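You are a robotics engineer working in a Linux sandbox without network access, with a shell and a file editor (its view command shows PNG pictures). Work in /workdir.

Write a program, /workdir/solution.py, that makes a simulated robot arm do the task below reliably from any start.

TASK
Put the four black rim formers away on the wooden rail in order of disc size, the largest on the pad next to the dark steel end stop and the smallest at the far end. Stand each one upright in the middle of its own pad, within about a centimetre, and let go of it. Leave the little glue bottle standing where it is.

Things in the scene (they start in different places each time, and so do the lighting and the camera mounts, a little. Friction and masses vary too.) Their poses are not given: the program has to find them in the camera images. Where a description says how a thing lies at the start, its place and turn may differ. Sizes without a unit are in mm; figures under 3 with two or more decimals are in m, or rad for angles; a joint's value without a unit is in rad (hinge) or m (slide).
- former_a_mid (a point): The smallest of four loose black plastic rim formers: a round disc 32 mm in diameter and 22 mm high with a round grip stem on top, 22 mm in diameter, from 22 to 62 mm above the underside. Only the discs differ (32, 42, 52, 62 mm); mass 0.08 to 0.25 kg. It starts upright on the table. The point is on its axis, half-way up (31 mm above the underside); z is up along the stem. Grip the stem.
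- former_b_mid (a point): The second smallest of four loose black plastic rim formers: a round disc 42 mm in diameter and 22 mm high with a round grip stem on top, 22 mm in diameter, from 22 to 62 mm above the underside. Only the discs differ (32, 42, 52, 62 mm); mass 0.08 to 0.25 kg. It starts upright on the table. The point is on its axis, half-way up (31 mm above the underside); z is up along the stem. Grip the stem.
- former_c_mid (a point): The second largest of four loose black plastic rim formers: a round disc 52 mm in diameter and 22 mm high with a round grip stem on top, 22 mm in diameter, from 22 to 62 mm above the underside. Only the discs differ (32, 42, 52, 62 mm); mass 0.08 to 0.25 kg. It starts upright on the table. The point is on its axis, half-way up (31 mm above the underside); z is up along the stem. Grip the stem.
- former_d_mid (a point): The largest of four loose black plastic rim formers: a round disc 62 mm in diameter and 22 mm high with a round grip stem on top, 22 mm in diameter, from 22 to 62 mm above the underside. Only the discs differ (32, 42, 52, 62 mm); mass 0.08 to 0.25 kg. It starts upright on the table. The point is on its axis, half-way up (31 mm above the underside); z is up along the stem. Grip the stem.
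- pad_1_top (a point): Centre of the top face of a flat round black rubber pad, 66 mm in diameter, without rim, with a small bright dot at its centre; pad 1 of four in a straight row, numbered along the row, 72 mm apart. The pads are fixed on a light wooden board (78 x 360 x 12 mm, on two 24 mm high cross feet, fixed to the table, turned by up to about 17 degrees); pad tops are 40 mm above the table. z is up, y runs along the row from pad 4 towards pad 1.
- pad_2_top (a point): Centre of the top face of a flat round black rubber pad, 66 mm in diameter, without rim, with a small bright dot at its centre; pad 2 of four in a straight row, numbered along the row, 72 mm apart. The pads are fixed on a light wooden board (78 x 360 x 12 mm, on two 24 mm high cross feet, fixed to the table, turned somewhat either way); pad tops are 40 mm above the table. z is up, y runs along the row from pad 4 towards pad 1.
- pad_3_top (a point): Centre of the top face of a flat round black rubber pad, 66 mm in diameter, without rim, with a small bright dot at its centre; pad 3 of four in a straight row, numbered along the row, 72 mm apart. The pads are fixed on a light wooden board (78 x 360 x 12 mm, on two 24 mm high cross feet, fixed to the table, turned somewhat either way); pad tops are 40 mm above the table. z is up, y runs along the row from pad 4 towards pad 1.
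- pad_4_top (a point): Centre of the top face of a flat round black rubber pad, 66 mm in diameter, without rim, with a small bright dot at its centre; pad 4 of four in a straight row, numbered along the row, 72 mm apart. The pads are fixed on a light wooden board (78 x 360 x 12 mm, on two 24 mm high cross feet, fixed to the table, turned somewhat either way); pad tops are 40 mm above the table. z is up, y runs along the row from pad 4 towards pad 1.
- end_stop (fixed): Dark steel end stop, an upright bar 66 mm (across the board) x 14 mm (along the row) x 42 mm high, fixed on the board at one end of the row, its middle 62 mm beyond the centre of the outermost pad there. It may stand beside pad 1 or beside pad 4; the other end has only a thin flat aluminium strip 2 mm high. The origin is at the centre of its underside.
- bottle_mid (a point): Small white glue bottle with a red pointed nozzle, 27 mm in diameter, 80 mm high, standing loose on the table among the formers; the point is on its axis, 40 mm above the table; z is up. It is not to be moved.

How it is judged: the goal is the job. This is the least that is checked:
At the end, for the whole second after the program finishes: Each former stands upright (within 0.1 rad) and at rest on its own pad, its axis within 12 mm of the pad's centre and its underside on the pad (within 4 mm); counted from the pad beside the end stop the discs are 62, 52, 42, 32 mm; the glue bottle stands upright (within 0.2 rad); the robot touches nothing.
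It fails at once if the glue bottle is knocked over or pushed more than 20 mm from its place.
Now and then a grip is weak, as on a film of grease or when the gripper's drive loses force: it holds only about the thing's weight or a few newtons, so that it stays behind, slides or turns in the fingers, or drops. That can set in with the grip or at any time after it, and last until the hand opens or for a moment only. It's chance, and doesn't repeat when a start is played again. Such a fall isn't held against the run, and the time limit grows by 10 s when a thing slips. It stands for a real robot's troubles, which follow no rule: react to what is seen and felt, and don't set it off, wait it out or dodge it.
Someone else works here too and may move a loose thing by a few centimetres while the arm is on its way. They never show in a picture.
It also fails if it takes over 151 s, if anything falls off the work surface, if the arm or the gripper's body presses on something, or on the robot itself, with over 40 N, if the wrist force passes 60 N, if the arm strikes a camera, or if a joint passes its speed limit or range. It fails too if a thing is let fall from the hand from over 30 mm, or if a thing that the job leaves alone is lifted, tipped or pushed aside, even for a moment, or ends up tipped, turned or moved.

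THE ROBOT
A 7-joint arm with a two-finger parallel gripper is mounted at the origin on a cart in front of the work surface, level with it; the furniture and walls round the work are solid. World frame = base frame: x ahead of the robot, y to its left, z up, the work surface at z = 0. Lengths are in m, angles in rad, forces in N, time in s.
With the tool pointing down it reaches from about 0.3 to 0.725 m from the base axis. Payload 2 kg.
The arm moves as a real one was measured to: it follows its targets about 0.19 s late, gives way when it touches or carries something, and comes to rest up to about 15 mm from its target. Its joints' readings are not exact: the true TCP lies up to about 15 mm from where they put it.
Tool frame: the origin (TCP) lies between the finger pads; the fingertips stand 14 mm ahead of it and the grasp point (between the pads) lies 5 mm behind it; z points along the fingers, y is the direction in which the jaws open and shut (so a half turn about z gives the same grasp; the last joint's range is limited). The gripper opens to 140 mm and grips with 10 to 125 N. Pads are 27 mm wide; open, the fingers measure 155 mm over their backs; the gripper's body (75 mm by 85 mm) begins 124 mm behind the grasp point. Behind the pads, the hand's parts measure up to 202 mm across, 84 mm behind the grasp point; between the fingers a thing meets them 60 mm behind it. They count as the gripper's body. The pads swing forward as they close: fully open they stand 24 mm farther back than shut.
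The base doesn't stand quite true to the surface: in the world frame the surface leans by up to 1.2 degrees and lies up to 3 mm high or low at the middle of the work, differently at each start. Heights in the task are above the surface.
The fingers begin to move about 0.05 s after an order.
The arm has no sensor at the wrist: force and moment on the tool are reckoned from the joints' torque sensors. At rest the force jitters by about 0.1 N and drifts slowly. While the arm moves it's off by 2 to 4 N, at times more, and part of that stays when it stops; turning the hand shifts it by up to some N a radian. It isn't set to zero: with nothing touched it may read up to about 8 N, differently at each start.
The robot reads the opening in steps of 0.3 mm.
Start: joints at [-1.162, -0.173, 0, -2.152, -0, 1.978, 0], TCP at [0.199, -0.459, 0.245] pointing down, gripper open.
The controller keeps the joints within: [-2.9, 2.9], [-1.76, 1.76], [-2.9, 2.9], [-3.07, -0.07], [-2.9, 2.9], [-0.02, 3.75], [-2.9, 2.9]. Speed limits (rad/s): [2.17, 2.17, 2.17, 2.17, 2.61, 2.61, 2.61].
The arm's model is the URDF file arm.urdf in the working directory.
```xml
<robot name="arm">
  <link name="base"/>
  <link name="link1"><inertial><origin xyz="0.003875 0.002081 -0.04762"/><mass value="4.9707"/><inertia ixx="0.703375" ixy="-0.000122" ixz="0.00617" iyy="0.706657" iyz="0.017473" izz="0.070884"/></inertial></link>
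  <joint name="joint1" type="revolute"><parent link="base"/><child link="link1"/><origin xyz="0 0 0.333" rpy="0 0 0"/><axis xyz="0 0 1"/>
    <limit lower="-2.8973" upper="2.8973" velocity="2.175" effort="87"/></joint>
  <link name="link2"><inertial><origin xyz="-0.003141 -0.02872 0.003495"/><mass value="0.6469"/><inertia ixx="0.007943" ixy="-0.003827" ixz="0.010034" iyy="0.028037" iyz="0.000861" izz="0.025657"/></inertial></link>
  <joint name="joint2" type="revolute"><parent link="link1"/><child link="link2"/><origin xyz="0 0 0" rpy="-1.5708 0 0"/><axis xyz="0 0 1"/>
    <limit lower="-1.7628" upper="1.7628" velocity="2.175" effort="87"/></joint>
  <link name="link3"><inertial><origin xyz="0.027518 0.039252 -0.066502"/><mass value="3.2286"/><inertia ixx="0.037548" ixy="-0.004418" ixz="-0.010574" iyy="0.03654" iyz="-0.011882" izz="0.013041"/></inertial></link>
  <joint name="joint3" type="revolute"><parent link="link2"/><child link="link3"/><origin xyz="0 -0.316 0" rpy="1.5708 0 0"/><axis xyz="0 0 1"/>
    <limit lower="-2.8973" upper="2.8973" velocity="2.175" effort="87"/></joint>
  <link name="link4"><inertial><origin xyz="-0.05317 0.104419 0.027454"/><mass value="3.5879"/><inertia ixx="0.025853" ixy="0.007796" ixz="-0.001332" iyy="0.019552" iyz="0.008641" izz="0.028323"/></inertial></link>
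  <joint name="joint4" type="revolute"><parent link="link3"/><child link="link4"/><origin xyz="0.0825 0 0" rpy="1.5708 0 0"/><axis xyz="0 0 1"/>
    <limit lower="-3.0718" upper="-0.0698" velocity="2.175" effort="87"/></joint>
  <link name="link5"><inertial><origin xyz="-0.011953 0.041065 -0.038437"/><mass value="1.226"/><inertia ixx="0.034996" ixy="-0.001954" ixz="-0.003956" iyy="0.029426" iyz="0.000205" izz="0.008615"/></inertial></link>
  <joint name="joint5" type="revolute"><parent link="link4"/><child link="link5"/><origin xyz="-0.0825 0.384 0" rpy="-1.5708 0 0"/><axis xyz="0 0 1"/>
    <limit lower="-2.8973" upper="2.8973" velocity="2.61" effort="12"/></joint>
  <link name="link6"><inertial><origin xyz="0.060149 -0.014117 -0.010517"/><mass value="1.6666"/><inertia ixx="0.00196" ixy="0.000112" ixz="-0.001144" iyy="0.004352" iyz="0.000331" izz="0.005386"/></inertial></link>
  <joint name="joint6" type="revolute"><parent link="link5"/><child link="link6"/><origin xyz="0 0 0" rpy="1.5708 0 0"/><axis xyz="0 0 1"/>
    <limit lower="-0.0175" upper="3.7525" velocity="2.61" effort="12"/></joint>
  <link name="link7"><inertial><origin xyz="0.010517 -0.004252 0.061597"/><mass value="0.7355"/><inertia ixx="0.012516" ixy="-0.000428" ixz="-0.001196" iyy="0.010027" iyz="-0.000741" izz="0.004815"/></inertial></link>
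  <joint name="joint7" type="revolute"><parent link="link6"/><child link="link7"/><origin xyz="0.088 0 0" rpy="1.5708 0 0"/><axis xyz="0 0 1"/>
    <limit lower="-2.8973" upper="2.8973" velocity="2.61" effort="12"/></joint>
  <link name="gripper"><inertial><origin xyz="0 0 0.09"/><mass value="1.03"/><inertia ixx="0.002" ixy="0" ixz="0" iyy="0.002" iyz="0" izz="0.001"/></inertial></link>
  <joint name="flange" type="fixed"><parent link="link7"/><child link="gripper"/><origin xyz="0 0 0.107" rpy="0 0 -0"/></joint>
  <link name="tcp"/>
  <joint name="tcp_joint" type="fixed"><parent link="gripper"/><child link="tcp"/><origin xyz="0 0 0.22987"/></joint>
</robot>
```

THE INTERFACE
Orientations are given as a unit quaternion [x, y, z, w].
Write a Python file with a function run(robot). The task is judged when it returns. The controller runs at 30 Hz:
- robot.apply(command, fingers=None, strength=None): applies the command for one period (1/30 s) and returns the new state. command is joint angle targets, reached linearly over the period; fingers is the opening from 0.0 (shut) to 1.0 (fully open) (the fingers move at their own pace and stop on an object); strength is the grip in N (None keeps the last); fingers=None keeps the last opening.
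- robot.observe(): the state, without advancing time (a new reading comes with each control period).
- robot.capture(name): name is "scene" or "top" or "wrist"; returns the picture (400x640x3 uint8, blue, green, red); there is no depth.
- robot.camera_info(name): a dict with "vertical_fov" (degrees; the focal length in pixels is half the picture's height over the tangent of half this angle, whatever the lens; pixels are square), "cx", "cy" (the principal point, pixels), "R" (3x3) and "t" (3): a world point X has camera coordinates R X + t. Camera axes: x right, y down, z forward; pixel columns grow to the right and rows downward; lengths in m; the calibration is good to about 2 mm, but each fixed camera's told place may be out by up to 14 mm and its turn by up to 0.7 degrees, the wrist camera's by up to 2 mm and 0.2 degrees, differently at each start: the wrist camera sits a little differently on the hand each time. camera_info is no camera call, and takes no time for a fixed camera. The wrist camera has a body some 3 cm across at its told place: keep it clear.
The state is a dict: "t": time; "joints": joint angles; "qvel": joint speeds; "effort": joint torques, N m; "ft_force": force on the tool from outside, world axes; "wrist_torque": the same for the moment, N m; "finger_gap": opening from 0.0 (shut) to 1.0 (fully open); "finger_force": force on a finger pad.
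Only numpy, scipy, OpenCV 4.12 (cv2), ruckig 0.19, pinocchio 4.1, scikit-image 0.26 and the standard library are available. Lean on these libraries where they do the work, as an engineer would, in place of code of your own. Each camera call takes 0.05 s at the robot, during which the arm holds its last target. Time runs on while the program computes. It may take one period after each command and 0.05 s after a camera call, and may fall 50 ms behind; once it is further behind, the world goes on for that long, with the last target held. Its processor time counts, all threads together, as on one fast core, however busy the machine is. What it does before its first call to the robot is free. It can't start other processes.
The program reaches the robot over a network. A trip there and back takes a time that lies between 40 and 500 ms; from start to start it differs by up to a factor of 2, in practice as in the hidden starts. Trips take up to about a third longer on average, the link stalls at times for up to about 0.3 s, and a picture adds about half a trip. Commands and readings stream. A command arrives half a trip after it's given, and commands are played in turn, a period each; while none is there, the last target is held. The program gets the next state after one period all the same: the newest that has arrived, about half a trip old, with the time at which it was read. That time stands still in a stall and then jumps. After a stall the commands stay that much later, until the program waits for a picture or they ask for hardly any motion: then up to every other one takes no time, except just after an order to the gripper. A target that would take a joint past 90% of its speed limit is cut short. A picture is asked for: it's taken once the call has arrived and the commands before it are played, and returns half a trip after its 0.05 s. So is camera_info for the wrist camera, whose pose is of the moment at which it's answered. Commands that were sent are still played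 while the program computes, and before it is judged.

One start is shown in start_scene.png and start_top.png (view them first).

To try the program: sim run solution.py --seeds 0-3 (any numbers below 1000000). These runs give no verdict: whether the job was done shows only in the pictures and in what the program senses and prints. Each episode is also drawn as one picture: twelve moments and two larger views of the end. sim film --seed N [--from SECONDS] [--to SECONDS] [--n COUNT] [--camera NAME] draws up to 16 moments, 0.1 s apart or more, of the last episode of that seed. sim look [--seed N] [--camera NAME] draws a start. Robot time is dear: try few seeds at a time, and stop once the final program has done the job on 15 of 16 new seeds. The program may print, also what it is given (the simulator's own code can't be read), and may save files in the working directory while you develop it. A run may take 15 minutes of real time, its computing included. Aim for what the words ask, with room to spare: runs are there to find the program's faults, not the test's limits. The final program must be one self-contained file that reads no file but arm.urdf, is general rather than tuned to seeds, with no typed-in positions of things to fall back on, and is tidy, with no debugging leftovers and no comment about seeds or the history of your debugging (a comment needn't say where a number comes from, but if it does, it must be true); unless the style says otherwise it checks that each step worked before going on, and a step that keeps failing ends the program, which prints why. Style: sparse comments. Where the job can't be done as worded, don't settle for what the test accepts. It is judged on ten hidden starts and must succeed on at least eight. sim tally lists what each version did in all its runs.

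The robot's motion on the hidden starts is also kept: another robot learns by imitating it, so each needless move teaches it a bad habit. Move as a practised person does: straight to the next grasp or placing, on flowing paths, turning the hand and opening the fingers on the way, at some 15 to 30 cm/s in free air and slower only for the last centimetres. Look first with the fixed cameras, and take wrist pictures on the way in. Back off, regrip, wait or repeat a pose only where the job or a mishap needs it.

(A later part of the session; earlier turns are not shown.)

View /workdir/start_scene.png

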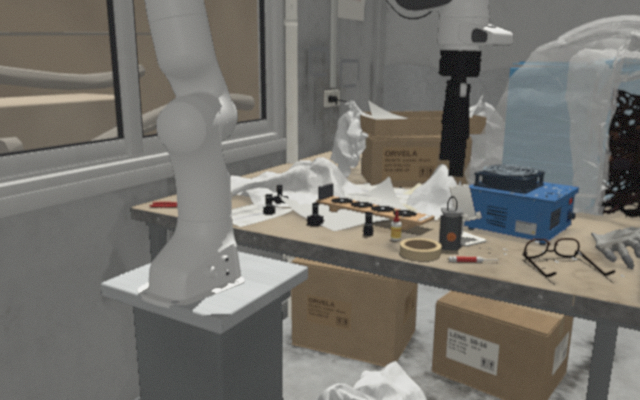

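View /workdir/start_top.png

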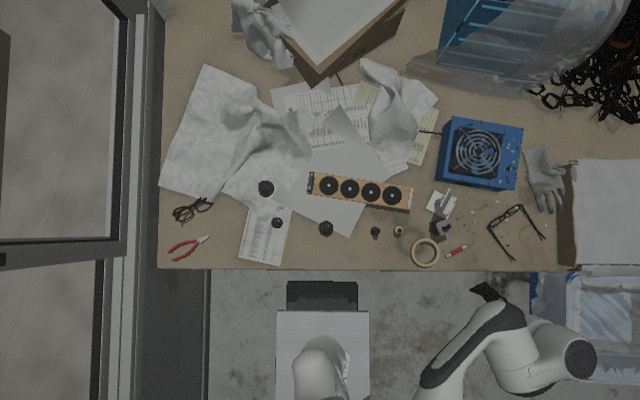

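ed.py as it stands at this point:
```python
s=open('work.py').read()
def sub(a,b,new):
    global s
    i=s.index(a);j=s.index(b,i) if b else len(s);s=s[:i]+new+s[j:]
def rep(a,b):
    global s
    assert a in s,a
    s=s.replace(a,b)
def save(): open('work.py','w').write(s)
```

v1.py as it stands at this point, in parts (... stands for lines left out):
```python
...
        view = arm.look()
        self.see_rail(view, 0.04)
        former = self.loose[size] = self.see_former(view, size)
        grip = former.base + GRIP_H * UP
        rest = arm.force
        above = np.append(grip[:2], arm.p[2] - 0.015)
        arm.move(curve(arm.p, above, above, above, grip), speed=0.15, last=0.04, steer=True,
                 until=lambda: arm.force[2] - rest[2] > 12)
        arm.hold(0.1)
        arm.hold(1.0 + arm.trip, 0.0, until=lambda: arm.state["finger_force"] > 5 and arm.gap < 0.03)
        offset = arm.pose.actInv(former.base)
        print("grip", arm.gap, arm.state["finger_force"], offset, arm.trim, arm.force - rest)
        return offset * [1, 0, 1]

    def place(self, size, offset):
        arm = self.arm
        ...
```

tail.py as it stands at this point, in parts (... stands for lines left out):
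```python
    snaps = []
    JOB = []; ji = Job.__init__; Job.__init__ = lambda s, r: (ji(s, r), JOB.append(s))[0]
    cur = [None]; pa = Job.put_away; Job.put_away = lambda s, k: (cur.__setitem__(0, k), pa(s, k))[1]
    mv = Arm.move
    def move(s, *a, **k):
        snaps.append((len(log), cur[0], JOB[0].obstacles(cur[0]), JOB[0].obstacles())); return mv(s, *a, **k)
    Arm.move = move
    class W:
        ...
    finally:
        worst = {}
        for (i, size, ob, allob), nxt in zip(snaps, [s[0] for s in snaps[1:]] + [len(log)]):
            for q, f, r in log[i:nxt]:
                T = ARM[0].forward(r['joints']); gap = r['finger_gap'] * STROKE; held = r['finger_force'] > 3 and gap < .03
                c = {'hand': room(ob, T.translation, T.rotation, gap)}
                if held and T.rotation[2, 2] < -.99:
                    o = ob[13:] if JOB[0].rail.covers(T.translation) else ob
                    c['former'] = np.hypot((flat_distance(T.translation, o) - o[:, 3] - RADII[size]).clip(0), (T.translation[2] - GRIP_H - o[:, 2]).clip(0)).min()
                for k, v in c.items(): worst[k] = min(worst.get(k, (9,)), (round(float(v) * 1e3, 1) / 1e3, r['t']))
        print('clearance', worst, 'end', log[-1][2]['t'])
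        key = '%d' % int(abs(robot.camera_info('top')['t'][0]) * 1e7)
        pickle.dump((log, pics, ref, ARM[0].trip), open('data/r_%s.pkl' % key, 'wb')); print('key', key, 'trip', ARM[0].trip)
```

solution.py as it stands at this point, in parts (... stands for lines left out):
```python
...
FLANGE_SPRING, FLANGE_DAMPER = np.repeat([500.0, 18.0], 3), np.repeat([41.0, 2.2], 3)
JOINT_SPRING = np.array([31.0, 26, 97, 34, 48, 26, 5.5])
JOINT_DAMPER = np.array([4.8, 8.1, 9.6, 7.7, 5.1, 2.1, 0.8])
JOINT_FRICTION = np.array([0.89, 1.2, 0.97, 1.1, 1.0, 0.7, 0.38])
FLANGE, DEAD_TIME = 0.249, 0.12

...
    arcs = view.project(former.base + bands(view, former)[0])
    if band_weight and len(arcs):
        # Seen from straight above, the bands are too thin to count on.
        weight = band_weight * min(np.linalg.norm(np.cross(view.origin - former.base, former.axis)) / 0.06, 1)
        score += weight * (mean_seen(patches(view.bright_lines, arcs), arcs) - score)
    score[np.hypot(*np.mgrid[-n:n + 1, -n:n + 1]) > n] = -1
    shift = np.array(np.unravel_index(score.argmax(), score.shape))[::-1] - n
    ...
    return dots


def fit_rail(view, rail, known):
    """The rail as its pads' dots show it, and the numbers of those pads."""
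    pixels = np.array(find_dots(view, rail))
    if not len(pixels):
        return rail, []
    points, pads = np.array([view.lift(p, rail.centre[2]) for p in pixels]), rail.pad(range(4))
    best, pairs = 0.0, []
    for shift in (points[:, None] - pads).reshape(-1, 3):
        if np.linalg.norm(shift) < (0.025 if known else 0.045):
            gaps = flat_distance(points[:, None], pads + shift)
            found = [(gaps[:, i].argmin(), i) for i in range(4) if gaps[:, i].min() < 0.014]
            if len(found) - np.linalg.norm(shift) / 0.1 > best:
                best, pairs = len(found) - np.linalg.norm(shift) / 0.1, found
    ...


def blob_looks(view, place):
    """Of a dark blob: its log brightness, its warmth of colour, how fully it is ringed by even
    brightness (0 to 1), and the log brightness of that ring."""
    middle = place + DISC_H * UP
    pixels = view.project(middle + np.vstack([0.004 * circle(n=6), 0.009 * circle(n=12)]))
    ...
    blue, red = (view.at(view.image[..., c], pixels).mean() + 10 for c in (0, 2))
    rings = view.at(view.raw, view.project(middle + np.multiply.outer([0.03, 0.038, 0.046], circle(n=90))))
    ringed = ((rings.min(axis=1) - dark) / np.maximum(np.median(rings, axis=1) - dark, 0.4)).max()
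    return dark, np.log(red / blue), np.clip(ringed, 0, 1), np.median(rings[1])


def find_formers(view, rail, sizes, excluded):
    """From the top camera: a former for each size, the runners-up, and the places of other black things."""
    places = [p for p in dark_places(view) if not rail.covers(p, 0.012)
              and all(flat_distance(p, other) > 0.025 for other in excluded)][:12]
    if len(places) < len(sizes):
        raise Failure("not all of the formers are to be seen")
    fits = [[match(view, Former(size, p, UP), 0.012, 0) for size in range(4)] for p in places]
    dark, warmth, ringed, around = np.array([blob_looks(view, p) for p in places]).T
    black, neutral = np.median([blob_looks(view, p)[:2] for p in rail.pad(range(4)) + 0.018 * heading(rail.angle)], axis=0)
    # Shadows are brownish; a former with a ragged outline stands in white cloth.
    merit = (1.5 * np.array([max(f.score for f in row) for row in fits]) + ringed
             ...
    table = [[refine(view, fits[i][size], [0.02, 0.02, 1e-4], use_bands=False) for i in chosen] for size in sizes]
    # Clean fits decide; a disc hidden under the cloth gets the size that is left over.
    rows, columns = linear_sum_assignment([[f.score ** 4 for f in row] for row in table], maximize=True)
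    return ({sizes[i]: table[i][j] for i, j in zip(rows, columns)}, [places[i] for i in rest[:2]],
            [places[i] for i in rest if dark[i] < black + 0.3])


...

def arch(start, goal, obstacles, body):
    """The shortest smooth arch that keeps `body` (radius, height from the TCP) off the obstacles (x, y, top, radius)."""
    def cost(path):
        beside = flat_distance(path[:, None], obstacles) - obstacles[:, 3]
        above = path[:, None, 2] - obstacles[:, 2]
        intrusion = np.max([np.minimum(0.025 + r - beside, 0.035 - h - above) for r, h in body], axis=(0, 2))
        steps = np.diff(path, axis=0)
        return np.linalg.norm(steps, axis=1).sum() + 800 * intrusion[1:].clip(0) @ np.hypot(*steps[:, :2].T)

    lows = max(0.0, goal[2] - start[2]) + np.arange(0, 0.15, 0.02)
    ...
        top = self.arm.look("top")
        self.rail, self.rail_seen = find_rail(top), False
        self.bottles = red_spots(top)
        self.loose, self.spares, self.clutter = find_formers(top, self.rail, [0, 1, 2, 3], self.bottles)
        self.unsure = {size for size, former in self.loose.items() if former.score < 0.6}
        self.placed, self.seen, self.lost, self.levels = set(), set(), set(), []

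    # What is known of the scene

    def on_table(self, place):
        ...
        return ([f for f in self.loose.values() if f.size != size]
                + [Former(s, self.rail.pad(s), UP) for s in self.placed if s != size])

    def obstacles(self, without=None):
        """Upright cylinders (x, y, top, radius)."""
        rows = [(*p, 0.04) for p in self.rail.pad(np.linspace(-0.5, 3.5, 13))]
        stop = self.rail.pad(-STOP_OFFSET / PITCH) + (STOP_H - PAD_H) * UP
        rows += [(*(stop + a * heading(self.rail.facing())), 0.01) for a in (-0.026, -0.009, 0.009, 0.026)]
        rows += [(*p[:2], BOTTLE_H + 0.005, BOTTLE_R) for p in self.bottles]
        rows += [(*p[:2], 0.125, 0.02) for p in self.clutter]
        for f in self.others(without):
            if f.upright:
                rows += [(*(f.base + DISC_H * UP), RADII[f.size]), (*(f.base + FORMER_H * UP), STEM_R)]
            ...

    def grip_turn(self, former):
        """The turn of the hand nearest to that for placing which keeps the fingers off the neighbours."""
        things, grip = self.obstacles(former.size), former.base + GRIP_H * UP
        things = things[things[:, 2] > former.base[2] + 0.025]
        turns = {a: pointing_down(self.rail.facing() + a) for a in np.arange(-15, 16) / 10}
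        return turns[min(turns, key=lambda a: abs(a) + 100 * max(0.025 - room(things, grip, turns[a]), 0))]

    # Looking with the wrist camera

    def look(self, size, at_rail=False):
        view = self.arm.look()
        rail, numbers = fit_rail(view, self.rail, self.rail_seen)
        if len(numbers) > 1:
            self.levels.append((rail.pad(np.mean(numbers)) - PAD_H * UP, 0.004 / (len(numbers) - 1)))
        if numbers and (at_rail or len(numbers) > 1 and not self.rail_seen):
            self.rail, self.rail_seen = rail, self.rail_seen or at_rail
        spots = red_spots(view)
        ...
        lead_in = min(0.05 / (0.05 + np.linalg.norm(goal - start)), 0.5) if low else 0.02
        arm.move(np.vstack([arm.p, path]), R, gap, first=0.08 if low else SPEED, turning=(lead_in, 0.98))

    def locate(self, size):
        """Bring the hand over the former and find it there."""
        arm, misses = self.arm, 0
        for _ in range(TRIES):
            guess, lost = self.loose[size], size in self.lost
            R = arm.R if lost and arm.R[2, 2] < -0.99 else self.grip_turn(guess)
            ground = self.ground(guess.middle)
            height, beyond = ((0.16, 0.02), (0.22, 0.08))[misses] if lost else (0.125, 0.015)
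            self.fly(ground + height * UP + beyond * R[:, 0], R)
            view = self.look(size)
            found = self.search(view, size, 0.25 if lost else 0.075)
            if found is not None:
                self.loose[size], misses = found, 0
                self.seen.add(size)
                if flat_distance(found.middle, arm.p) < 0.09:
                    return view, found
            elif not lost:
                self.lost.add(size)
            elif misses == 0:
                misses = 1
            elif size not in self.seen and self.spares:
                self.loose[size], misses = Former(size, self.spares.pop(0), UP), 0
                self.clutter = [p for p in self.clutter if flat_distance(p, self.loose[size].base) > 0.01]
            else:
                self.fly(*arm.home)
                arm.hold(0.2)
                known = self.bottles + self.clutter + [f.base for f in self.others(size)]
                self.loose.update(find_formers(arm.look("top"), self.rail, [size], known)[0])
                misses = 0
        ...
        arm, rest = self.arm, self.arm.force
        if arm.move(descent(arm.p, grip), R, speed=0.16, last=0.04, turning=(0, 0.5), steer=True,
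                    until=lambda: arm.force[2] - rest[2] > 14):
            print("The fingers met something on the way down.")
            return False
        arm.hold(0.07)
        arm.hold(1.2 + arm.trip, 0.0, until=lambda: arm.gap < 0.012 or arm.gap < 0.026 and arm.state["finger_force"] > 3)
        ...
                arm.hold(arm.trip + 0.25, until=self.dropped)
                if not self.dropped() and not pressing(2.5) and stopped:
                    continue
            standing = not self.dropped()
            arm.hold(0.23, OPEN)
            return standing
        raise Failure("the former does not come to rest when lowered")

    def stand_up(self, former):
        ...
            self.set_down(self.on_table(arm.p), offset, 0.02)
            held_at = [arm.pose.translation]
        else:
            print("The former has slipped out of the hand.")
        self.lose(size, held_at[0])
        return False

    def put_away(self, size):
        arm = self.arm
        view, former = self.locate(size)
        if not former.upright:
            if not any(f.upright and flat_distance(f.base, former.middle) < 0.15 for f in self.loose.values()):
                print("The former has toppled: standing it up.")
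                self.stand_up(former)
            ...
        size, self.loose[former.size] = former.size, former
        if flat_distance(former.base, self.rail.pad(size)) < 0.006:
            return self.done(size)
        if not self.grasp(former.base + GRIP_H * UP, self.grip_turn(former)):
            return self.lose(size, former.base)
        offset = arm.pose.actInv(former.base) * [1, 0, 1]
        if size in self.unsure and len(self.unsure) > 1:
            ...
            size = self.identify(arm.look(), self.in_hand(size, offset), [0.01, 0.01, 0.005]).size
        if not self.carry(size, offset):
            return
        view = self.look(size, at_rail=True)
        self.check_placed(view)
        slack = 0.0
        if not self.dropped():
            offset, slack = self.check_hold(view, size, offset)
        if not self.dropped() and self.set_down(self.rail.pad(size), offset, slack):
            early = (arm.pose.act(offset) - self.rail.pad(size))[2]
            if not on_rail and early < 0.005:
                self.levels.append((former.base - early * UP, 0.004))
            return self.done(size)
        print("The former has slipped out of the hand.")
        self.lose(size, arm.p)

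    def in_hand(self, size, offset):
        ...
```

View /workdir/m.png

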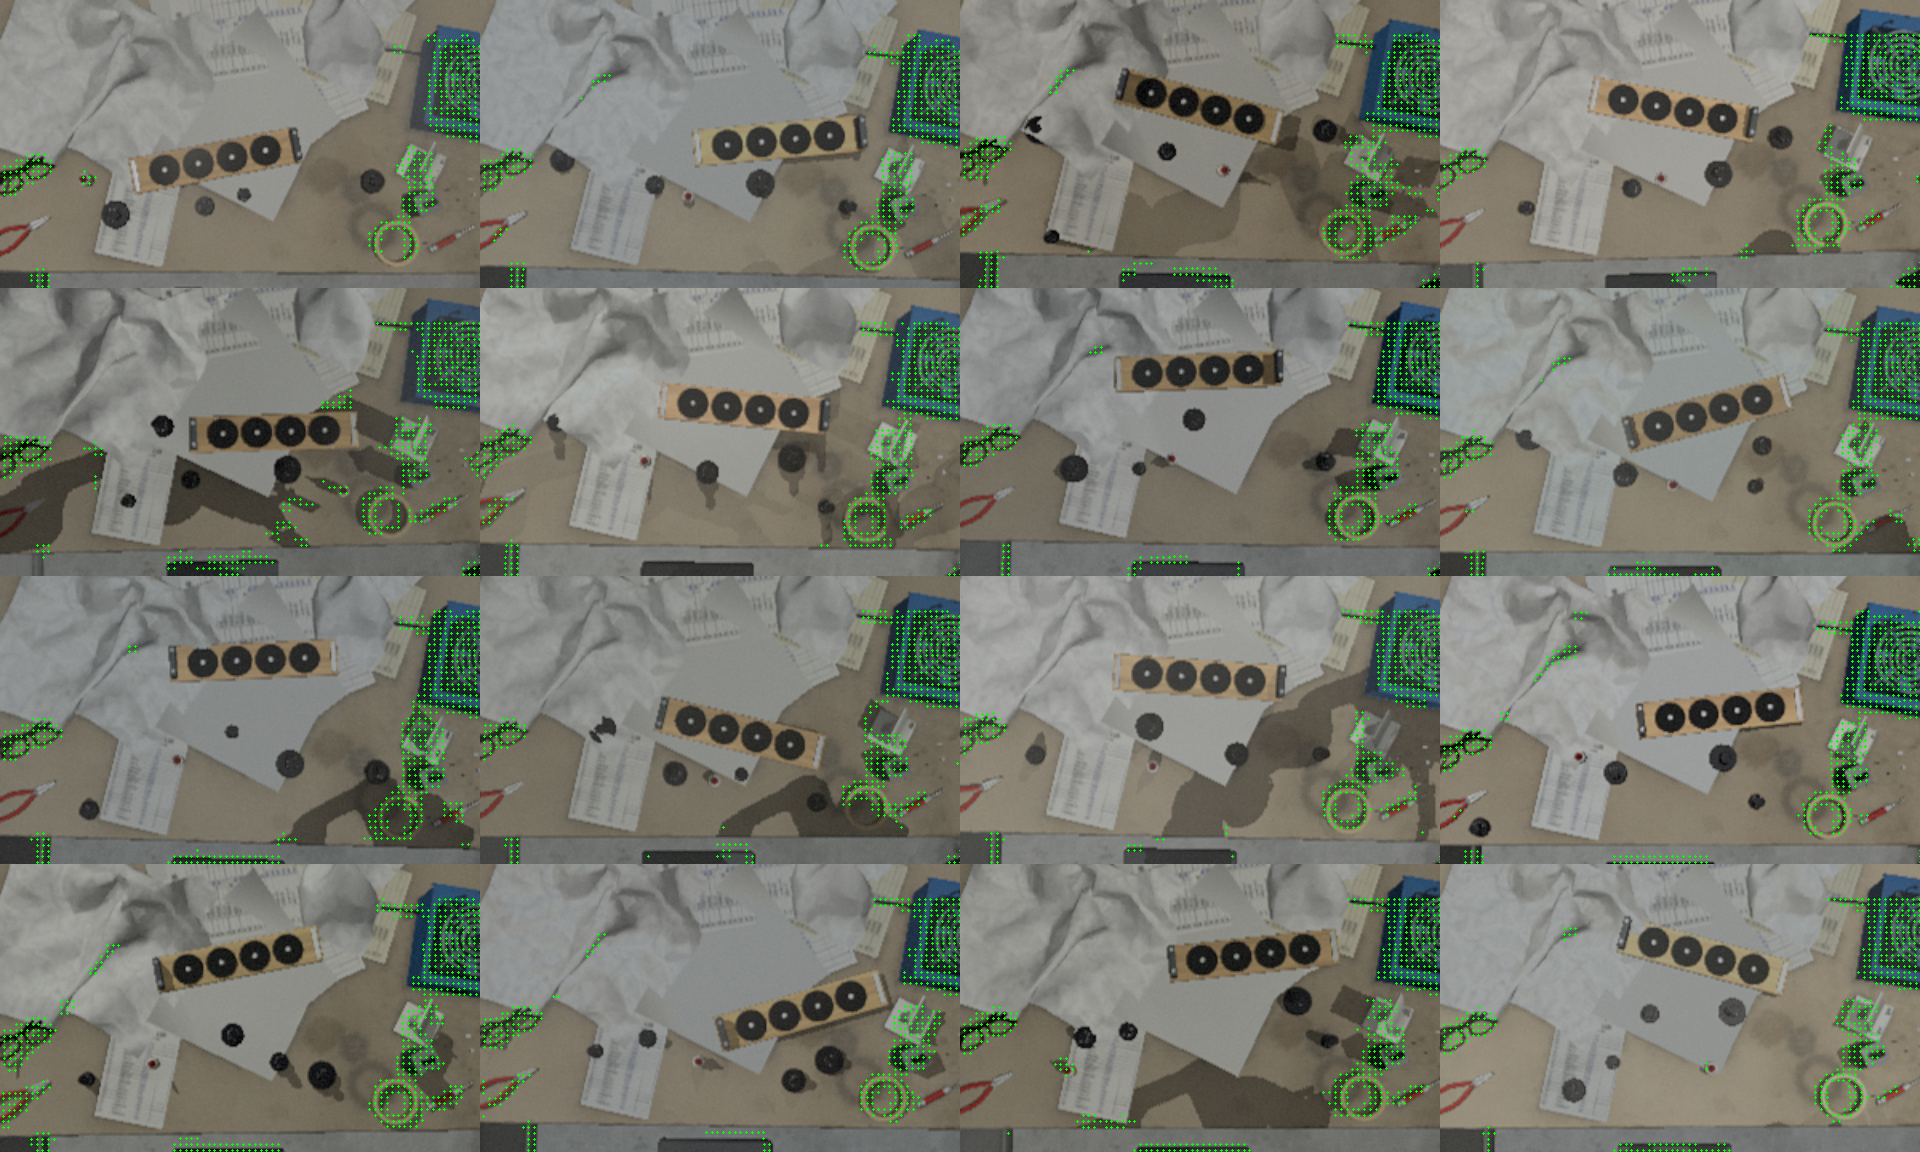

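```bash
cd /workdir; python - <<'E'
from ed import *
rep('''a former for each size, the runners-up, and the places of other black things."""''','''a former for each size, and the places of the runners-up."""''')
rep("    dark, warmth, ringed, around =","    warmth, ringed, around =")
rep("black, neutral = np.median([blob_looks(view, p)[:2] for p in rail.pad(range(4)) + 0.018 * heading(rail.angle)], axis=0)","neutral = np.median([blob_looks(view, p)[0] for p in rail.pad(range(4)) + 0.018 * heading(rail.angle)])")
rep('''    """Of a dark blob: its log brightness, its warmth of colour, how fully it is ringed by even
    brightness (0 to 1), and the log brightness of that ring."""''','''    """A dark blob's warmth of colour, how fully even brightness rings it (0 to 1), and that log brightness."""''')
rep("return dark, np.log(red","return np.log(red")
rep('''    return ({sizes[i]: table[i][j] for i, j in zip(rows, columns)}, [places[i] for i in rest[:2]],
            [places[i] for i in rest if dark[i] < black + 0.3])''','''    return {sizes[i]: table[i][j] for i, j in zip(rows, columns)}, [places[i] for i in rest[:2]]''')
rep('''self.loose, self.spares, self.clutter = find_formers(top, self.rail, [0, 1, 2, 3], self.bottles)
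''','''self.loose, self.spares = find_formers(top, self.rail, [0, 1, 2, 3], self.bottles)
        work = np.vstack([f.base for f in self.loose.values()] + [self.rail.pad([-0.9, 3.9])])
        self.clutter = [p for p in busy_places(top, work) if all(flat_distance(p, b) > 0.03 for b in self.bottles)]
''')
rep("        rows += [(*p[:2], 0.125, 0.02) for p in self.clutter]\n","        rows += [(*p[:2], clutter_height, 0.008) for p in self.clutter if clutter_height]\n")
rep("def obstacles(self, without=None):","def obstacles(self, without=None, clutter_height=0.11):")
sub("        things, grip = self.obstacles(former.size), former","    # Looking with",'''        grip = former.base + GRIP_H * UP
        known, unknown = (things[things[:, 2] > former.base[2] + 0.025]
                          for things in (self.obstacles(former.size, 0), self.obstacles(former.size, 0.15)))

        def cost(turn):
            R = pointing_down(self.rail.facing() + turn)
            return abs(turn) + 100 * max(0.02 - room(known, grip, R), 0) + 60 * max(0.02 - room(unknown, grip, R), 0)

        return pointing_down(self.rail.facing() + min(np.arange(-15, 16) / 10, key=cost))

''')
rep('''    def cost(path):
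        beside''','''    obstacles = obstacles[flat_distance(curve(start, goal)[::4, None], obstacles).min(axis=0) < 0.16]

    def cost(path):
        beside''')
rep("for r, h in body], axis=(0, 2))","for r, h in body],\n                           axis=(0, 2), initial=0)")
rep("intrusion[1:].clip(0) @","intrusion[1:] @")
rep("if flat_distance(p, self.loose[size].base) > 0.01]","if flat_distance(p, self.loose[size].base) > 0.05]")
rep("def fit_rail(view, rail, known):\n    \"\"\"The rail as its pads' dots show it","def fit_rail(view, rail, bare, known):\n    \"\"\"The rail as the dots of its bare pads show it")
rep("(points[:, None] - pads).reshape(-1, 3)","(points[:, None] - pads[bare]).reshape(-1, 3)")
rep("for i in range(4) if gaps[:, i].min() < 0.014]","for i in bare if gaps[:, i].min() < 0.012]")
rep("(0.025 if known else 0.045)","(0.012 if known else 0.045)")
rep("        rail, numbers = fit_rail(view, self.rail, self.rail_seen)","""        taken = [f.base for f in self.others(size)] + [self.arm.p if at_rail else self.loose[size].base]
        bare = [i for i in range(4) if flat_distance(np.array(taken), self.rail.pad(i)).min() > 0.04]
        rail, numbers = fit_rail(view, self.rail, bare, self.rail_seen)""")
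rep("if numbers and (at_rail or len(numbers) > 1 and not self.rail_seen):","if len(numbers) > 1 and not self.rail_seen or numbers and at_rail and self.rail_seen:")
rep('''        weight = band_weight * min(np.linalg.norm(np.cross(view.origin - former.base, former.axis)) / 0.06, 1)
''','''        aside = np.linalg.norm(np.cross(view.origin - former.base, former.axis))
        weight = band_weight if band_weight == 1 else band_weight * min(aside / 0.06, 1)
''')
rep("np.array([0.89, 1.2,","np.array([1.05, 1.2,")
sub("    def locate(self","            if found is not None:",'''    def locate(self, size):
        """Bring the hand over the former and find it there."""
        arm, misses = self.arm, 0
        if size == self.fumbled and flat_distance(arm.p, self.loose[size].base) < 0.025:
            view = self.look(size)
            found = self.search(view, size, 0.03)
            print("here", found)  #D
            if found is not None and found.upright and np.all(np.abs(arm.pose.actInv(found.base)[:2]) < [0.04, 0.013]):
                return view, found
        for _ in range(TRIES):
            guess, lost = self.loose[size], size in self.lost
            R = self.grip_turn(guess)
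            height, beyond, aside = ((0.16, 0.01, 0), (0.22, 0.04, 0.07))[misses] if lost else (0.125, 0.015, 0)
            hover = self.ground(guess.middle) + height * UP + beyond * R[:, 0]
            hover[1] -= np.sign(hover[1]) * aside
            hover[:2] *= min(1, 0.735 / np.hypot(*hover[:2]))
            self.fly(hover, R)
            view = self.look(size)
            found = self.search(view, size, 0.25 if lost else 0.075)
            print("found", round(arm.state["t"], 1), size, guess.base, found and (found.base, round(found.score, 2), found.buried, found.axis[2]))  #D
''')
rep("        view, former = self.locate(size)\n","        view, former = self.locate(size)\n        self.fumbled = None\n")
rep("set(), set(), set(), []\n","set(), set(), set(), []\n        self.fumbled = None\n")
rep('''        if not self.grasp(former.base + GRIP_H * UP, self.grip_turn(former)):
''','''        astride = arm.p[2] < former.base[2] + FORMER_H + TIP + 0.025
        if not self.grasp(former.base + GRIP_H * UP, arm.R if astride else self.grip_turn(former)):
''')
rep('''            print("The fingers met something on the way down.")
''','''            print("The hand met something on the way down.")
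            self.clutter += [(grip + side * 0.07 * R[:, 1]) * [1, 1, 0] for side in (-1, 1)]
''')
sub('''        else:
            print("The former has slipped out of the hand.")
        self.lose(size, held_at''',"    def put_away",'''        self.fumble(size, held_at[0])
        return False

    def fumble(self, size, place):
        if self.dropped():
            print("The former has slipped out of the hand.")
        self.arm.hold(0.2, OPEN)
        self.lose(size, place)
        self.fumbled = size

''')
rep('''        print("The former has slipped out of the hand.")
        self.lose(size, arm.p)
''','''        self.fumble(size, arm.p)
''')
rep('''            standing = not self.dropped()
            arm.hold(0.23, OPEN)
            return standing
''','''            if self.dropped():
                return False
            arm.hold(0.23, OPEN)
            return True
''')
rep('''        view = self.look(size, at_rail=True)
''','''        view = self.look(size, at_rail=True)
        if not self.rail_seen and not self.dropped():
            arm.move(curve(arm.p, arm.p + 0.06 * UP + 0.02 * arm.R[:, 0]))
            view = self.look(size, at_rail=True)
            if not self.rail_seen:
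                self.set_down(self.rail.pad(size), offset, 0.02)
                raise Failure("the pads' dots can't be made out")
''')
rep("known = self.bottles + self.clutter + [f.base","known = self.bottles + self.clutter + [f.base")
save()
s=open('tail.py').read()
s=s.replace("JOB[0].obstacles(cur[0]), JOB[0].obstacles())","JOB[0].obstacles(cur[0], 0), JOB[0].obstacles(None, 0))").replace("for q, f, r in log[i:nxt]:","for q, f, r in log[i:nxt]:\n                if flat_distance(ARM[0].forward(r['joints']).translation, JOB[0].rail.pad(range(4))).min() < .008 and abs(r['t'] - log[i][2]['t']) < 1 and r['finger_gap'] < .43: continue")
s=s.replace("mv = Arm.move","mv = Arm.move")
s=s.replace("print('clearance'","print('yaws', np.round([np.arctan2(*ARM[0].forward(p[2]['joints']).rotation[1::-1, 0]) for p in pics[1:]], 1), 'clearance'")
open('tail.py','w').write(s)
E
cat > dev.sh <<'E'
grep -v '#D$' work.py > solution.py; cat work.py tail.py > dev.py; sim run dev.py --seeds $1 | tee -a runs.log | grep -Ev '^    (rail|sizes|grip|held)|printed' | sed -E 's/np.float64//g; s/array//g; s/ +/ /g; s/\(forces.*limit\)//'
E
bash dev.sh 40-41;  bash dev.sh 43-44
```

```text
seed 40: ran (42.94 s, 0.8 s of it while the program computed)
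 peaks : {'wrist_N': 9.56, 'joint_speed': 0.48}
 found 4.5 0 [ 0.4481 0.1603 -0. ] (([ 0.4807, 0.1693, -0. ]), 0.91, False, (1.0))
 down True [0.1598 2.9517 0.826 ] [-0.0044 0.0006 -4.5162] [ 0.3771 -2.1628 0. ] [-0.3319 -1.0231 5.8913]
 found 14.7 1 [ 0.5244 0.2814 -0. ] (([ 0.5555, 0.2958, -0.0006]), 0.69, True, (1.0))
 on pad 0 0.83 [1.095 1.304]
 down True [-0.5159 0.009 1.7671] [ 0.0002 -0.0003 -10.6996] [0.7689 2.4139 0. ] [-2.8493 0.8283 4.6305]
 found 24.9 2 [0.439 0.0602 0. ] (([ 0.4711, 0.0665, -0.0011]), 0.95, False, (1.0))
 on pad 0 1.0 [-0.1067 -0.575 ]
 on pad 1 0.84 [-0.0922 -1.9963]
 down True [ 1.5841 1.5669 -2.4764] [ -0.0001 -0.0001 -13.6954] [ 0.3551 -1.4764 0. ] [-0.1721 -0.574 6.8626]
 found 33.6 3 [ 0.5659 -0.1692 -0.0012] (([ 0.569 , -0.1701, -0.0006]), 0.95, False, (1.0))
 on pad 0 0.94 [-0.6291 -1.2702]
 on pad 1 0.94 [-0.7804 -2.711 ]
 on pad 2 0.84 [1.693 2.0429]
 down True [ 0.2812 1.5012 -2.5649] [-0.0002 -0.0003 -7.9421] [ 0.5305 -1.6717 0. ] [-1.7093 -0.734 6.3642]
 on pad 0 0.94 [-0.5249 -1.181 ]
 on pad 1 0.98 [-0.6907 -2.9336]
 on pad 2 0.91 [1.9068 1.4057]
 on pad 3 0.98 [0.8737 1.3935]
 All four formers stand on their pads.
 yaws [-0.2 -0.2 -0.6 -0.3 -0.3 -0.3 -0.3 -0.3 -0.3] clearance {'hand': (-0.0002, 31.6083), 'former': (0.016399999999999998, 21.45)} end 41.0417
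 key 268503 trip 0.0917
seed 41: ran (39.43 s, 0.63 s of it while the program computed)
 peaks : {'wrist_N': 7.76, 'joint_speed': 0.65}; upsets: ['former_d was moved 15 mm at 3.0 s']
 found 4.8 0 [0.4012 0.2559 0. ] (([0.4267, 0.2352, 0.0086]), 0.96, False, (1.0))
 down True [0.6247 2.7199 8.4171] [-0.0015 0.0037 2.7694] [-0.0243 -2.0698 0. ] [-2.2439 -1.4685 6.1653]
 found 14.4 1 [ 0.493 -0.3161 0.0038] (([ 0.4922, -0.3094, 0.0037]), 0.99, False, (1.0))
 on pad 0 0.79 [2.4701 1.0773]
 down True [-0.1887 1.624 -5.4366] [ 0.0003 -0.0003 -10.539 ] [-0.1481 -2.4563 0. ] [-0.3031 1.3258 9.2208]
 found 23.2 2 [0.4435 0.0544 0.0041] (([0.4434, 0.0555, 0.0045]), 0.98, False, (1.0))
 on pad 0 1.0 [ 2.061 -0.929]
 on pad 1 0.92 [-4.1548 0.8795]
 down True [0.2576 1.4124 1.0033] [-0.0004 -0.0007 -4.6035] [ 0.6346 -1.7473 0. ] [ 0.4223 -1.129 7.0967]
 found 30.6 3 [ 0.4677 -0.0307 0.0054] (([ 0.4687, -0.0305, 0.0052]), 0.95, False, (1.0))
 on pad 0 0.92 [ 2.0076 -0.7116]
 on pad 1 0.98 [-4.4707 0.7658]
 on pad 2 0.85 [1.3115 0.9812]
 down True [-0.1717 1.113 0.2523] [-0.0003 -0.0001 -5.4567] [ 0.4904 -1.4865 0. ] [-1.8973 0.7679 8.8604]
 on pad 0 0.95 [ 2.2491 -0.5949]
 on pad 1 1.0 [-3.9003 0.6445]
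 on pad 2 0.92 [1.9636 0.8964]
 on pad 3 0.98 [1.0989 1.5763]
 All four formers stand on their pads.
 yaws [0.2 0.2 1.4 0.2 0.2 0.2 0.2 0.2 0.2] clearance {'hand': (0.0018, 21.3917), 'former': (0.0176, 20.7083)} end 37.475
 key 359025 trip 0.0917
seed 40 drawn, picture: /workdir/pics/film_16_40.png
seed 41 drawn, picture: /workdir/pics/film_16_41.png
2 run
seed 43: ran (43.41 s, 0.78 s of it while the program computed)
 peaks : {'wrist_N': 6.95, 'joint_speed': 0.42}
 found 4.4 0 [0.3857 0.2227 0. ] (([0.4042, 0.217 , 0. ]), 0.99, False, (1.0))
 down True [ 1.7735 3.5873 -0.5348] [-0.0021 0.0033 -5.5341] [-1.1111 -2.7092 0. ] [-0.2708 0.7796 5.5378]
 found 13.3 1 [ 0.4278 -0.1333 0.0032] (([ 0.4309, -0.1324, 0.0035]), 0.99, False, (1.0))
 on pad 0 0.86 [2.9085 2.0777]
 down True [ 0.2796 1.5582 -1.0774] [ 0.0002 -0.0004 -6.5403] [-0.99 -2.6198 0. ] [-2.9259 2.2604 6.6036]
 found 21.8 2 [0.4267 0.1154 0.0024] (([0.4268, 0.1261, 0.0029]), 0.96, False, (1.0))
 The grip has gone weak: setting the former down to take it anew.
 down True [ 1.6478 1.0537 -10.2927] [ -0. -0. -17.383] [-1.3572 -1.3343 0. ] [0.4135 0.2205 4.729 ]
 here Former(size=2, base=([0.4263, 0.1242, 0.0028]), axis=([0., 0., 1.]), score=0.9382112622261047, buried=False)
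 on pad 0 1.0 [2.8109 0.0834]
 on pad 1 0.82 [ 0.0897 -0.081 ]
 down True [ 0.14 -0.8011 0.4051] [-0.0004 -0.0004 -4.6163] [0.1577 0.8107 0. ] [-2.0929 -0.6965 6.6791]
 found 34.4 3 [ 0.5201 0.2544 -0. ] (([0.5364, 0.2379, 0.0019]), 0.71, True, (1.0))
 on pad 0 0.92 [ 3.2497 -0.1693]
 on pad 1 0.96 [ 0.2211 -0.5731]
 on pad 2 0.84 [ 1.384 -1.1438]
 down True [ 0.8514 -1.8949 -1.7027] [ 0.0001 0. -9.6399] [-0.42 4.8661 0. ] [-1.3421 -2.8696 4.9464]
 on pad 0 0.95 [ 3.3372 -0.3964]
 on pad 1 1.0 [ 0.407 -0.8794]
 on pad 2 0.86 [ 1.6838 -1.5326]
 on pad 3 1.0 [ 0.9543 -2.7227]
 All four formers stand on their pads.
 yaws [0.2 0.2 0.3 0.2 0.2 0.2 0.2 0.2 0.2 0.2] clearance {'hand': (0.0045, 11.2167), 'former': (0.0162, 18.475)} end 41.5583
 key 479237 trip 0.0667
seed 44: ran (40.39 s, 0.78 s of it while the program computed)
 peaks : {'wrist_N': 7.21, 'joint_speed': 0.41}
 found 4.7 0 [ 0.41 0.15 -0. ] (([0.4119, 0.1474, 0.0102]), 0.95, False, (1.0))
 down True [ 1.2012 3.372 13.3607] [-0.002 0.0052 6.473 ] [-0.1279 -2.0097 0. ] [-0.9773 0.8662 7.492 ]
 found 14.9 1 [ 0.4308 0.2461 -0. ] (([0.4345, 0.2449, 0.0012]), 0.98, False, (1.0))
 on pad 0 0.8 [4.4783 1.6282]
 down True [ 0.3316 -0.4937 5.2296] [-0.0015 -0.0021 -0.801 ] [0.4065 0.7155 0. ] [-1.1534 -3.8148 6.9609]
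 found 24.3 2 [0.459 0.0704 0.0017] (([0.4594, 0.077 , 0.0018]), 0.95, False, (1.0))
 on pad 0 1.0 [ 4.325 -0.8795]
 on pad 1 0.81 [ 2.3559 -1.6524]
 down True [ 0.4906 -0.1191 3.0759] [-0.0007 -0.0017 -2.8857] [0.0145 0.5317 0. ] [-1.5367 -2.632 6.1362]
 found 32.0 3 [ 0.4365 -0.0905 0.0026] (([ 0.4379, -0.0908, 0.002 ]), 0.94, False, (1.0))
 on pad 0 0.93 [ 4.9022 -1.4037]
 on pad 1 0.96 [ 2.7246 -2.5077]
 on pad 2 0.86 [2.1997 0.2359]
 down True [0.1721 2.1436 1.2881] [ 0.0001 -0.0007 -3.7969] [-0.1291 -1.5427 0. ] [0.6865 2.1144 5.4721]
 on pad 0 0.96 [ 4.9494 -1.6552]
 on pad 1 0.98 [ 3.022 -2.9658]
 on pad 2 0.9 [ 2.6689 -0.452 ]
 on pad 3 0.99 [0.8156 2.3215]
 All four formers stand on their pads.
 yaws [0.3 0.3 0.3 0.3 0.3 0.3 0.6 0.3 0.3] clearance {'hand': (0.0036, 11.6083), 'former': (0.015300000000000001, 21.1167)} end 38.5083
 key 498367 trip 0.1167
seed 43 drawn, picture: /workdir/pics/film_18_43.png
seed 44 drawn, picture: /workdir/pics/film_18_44.png
2 run
```

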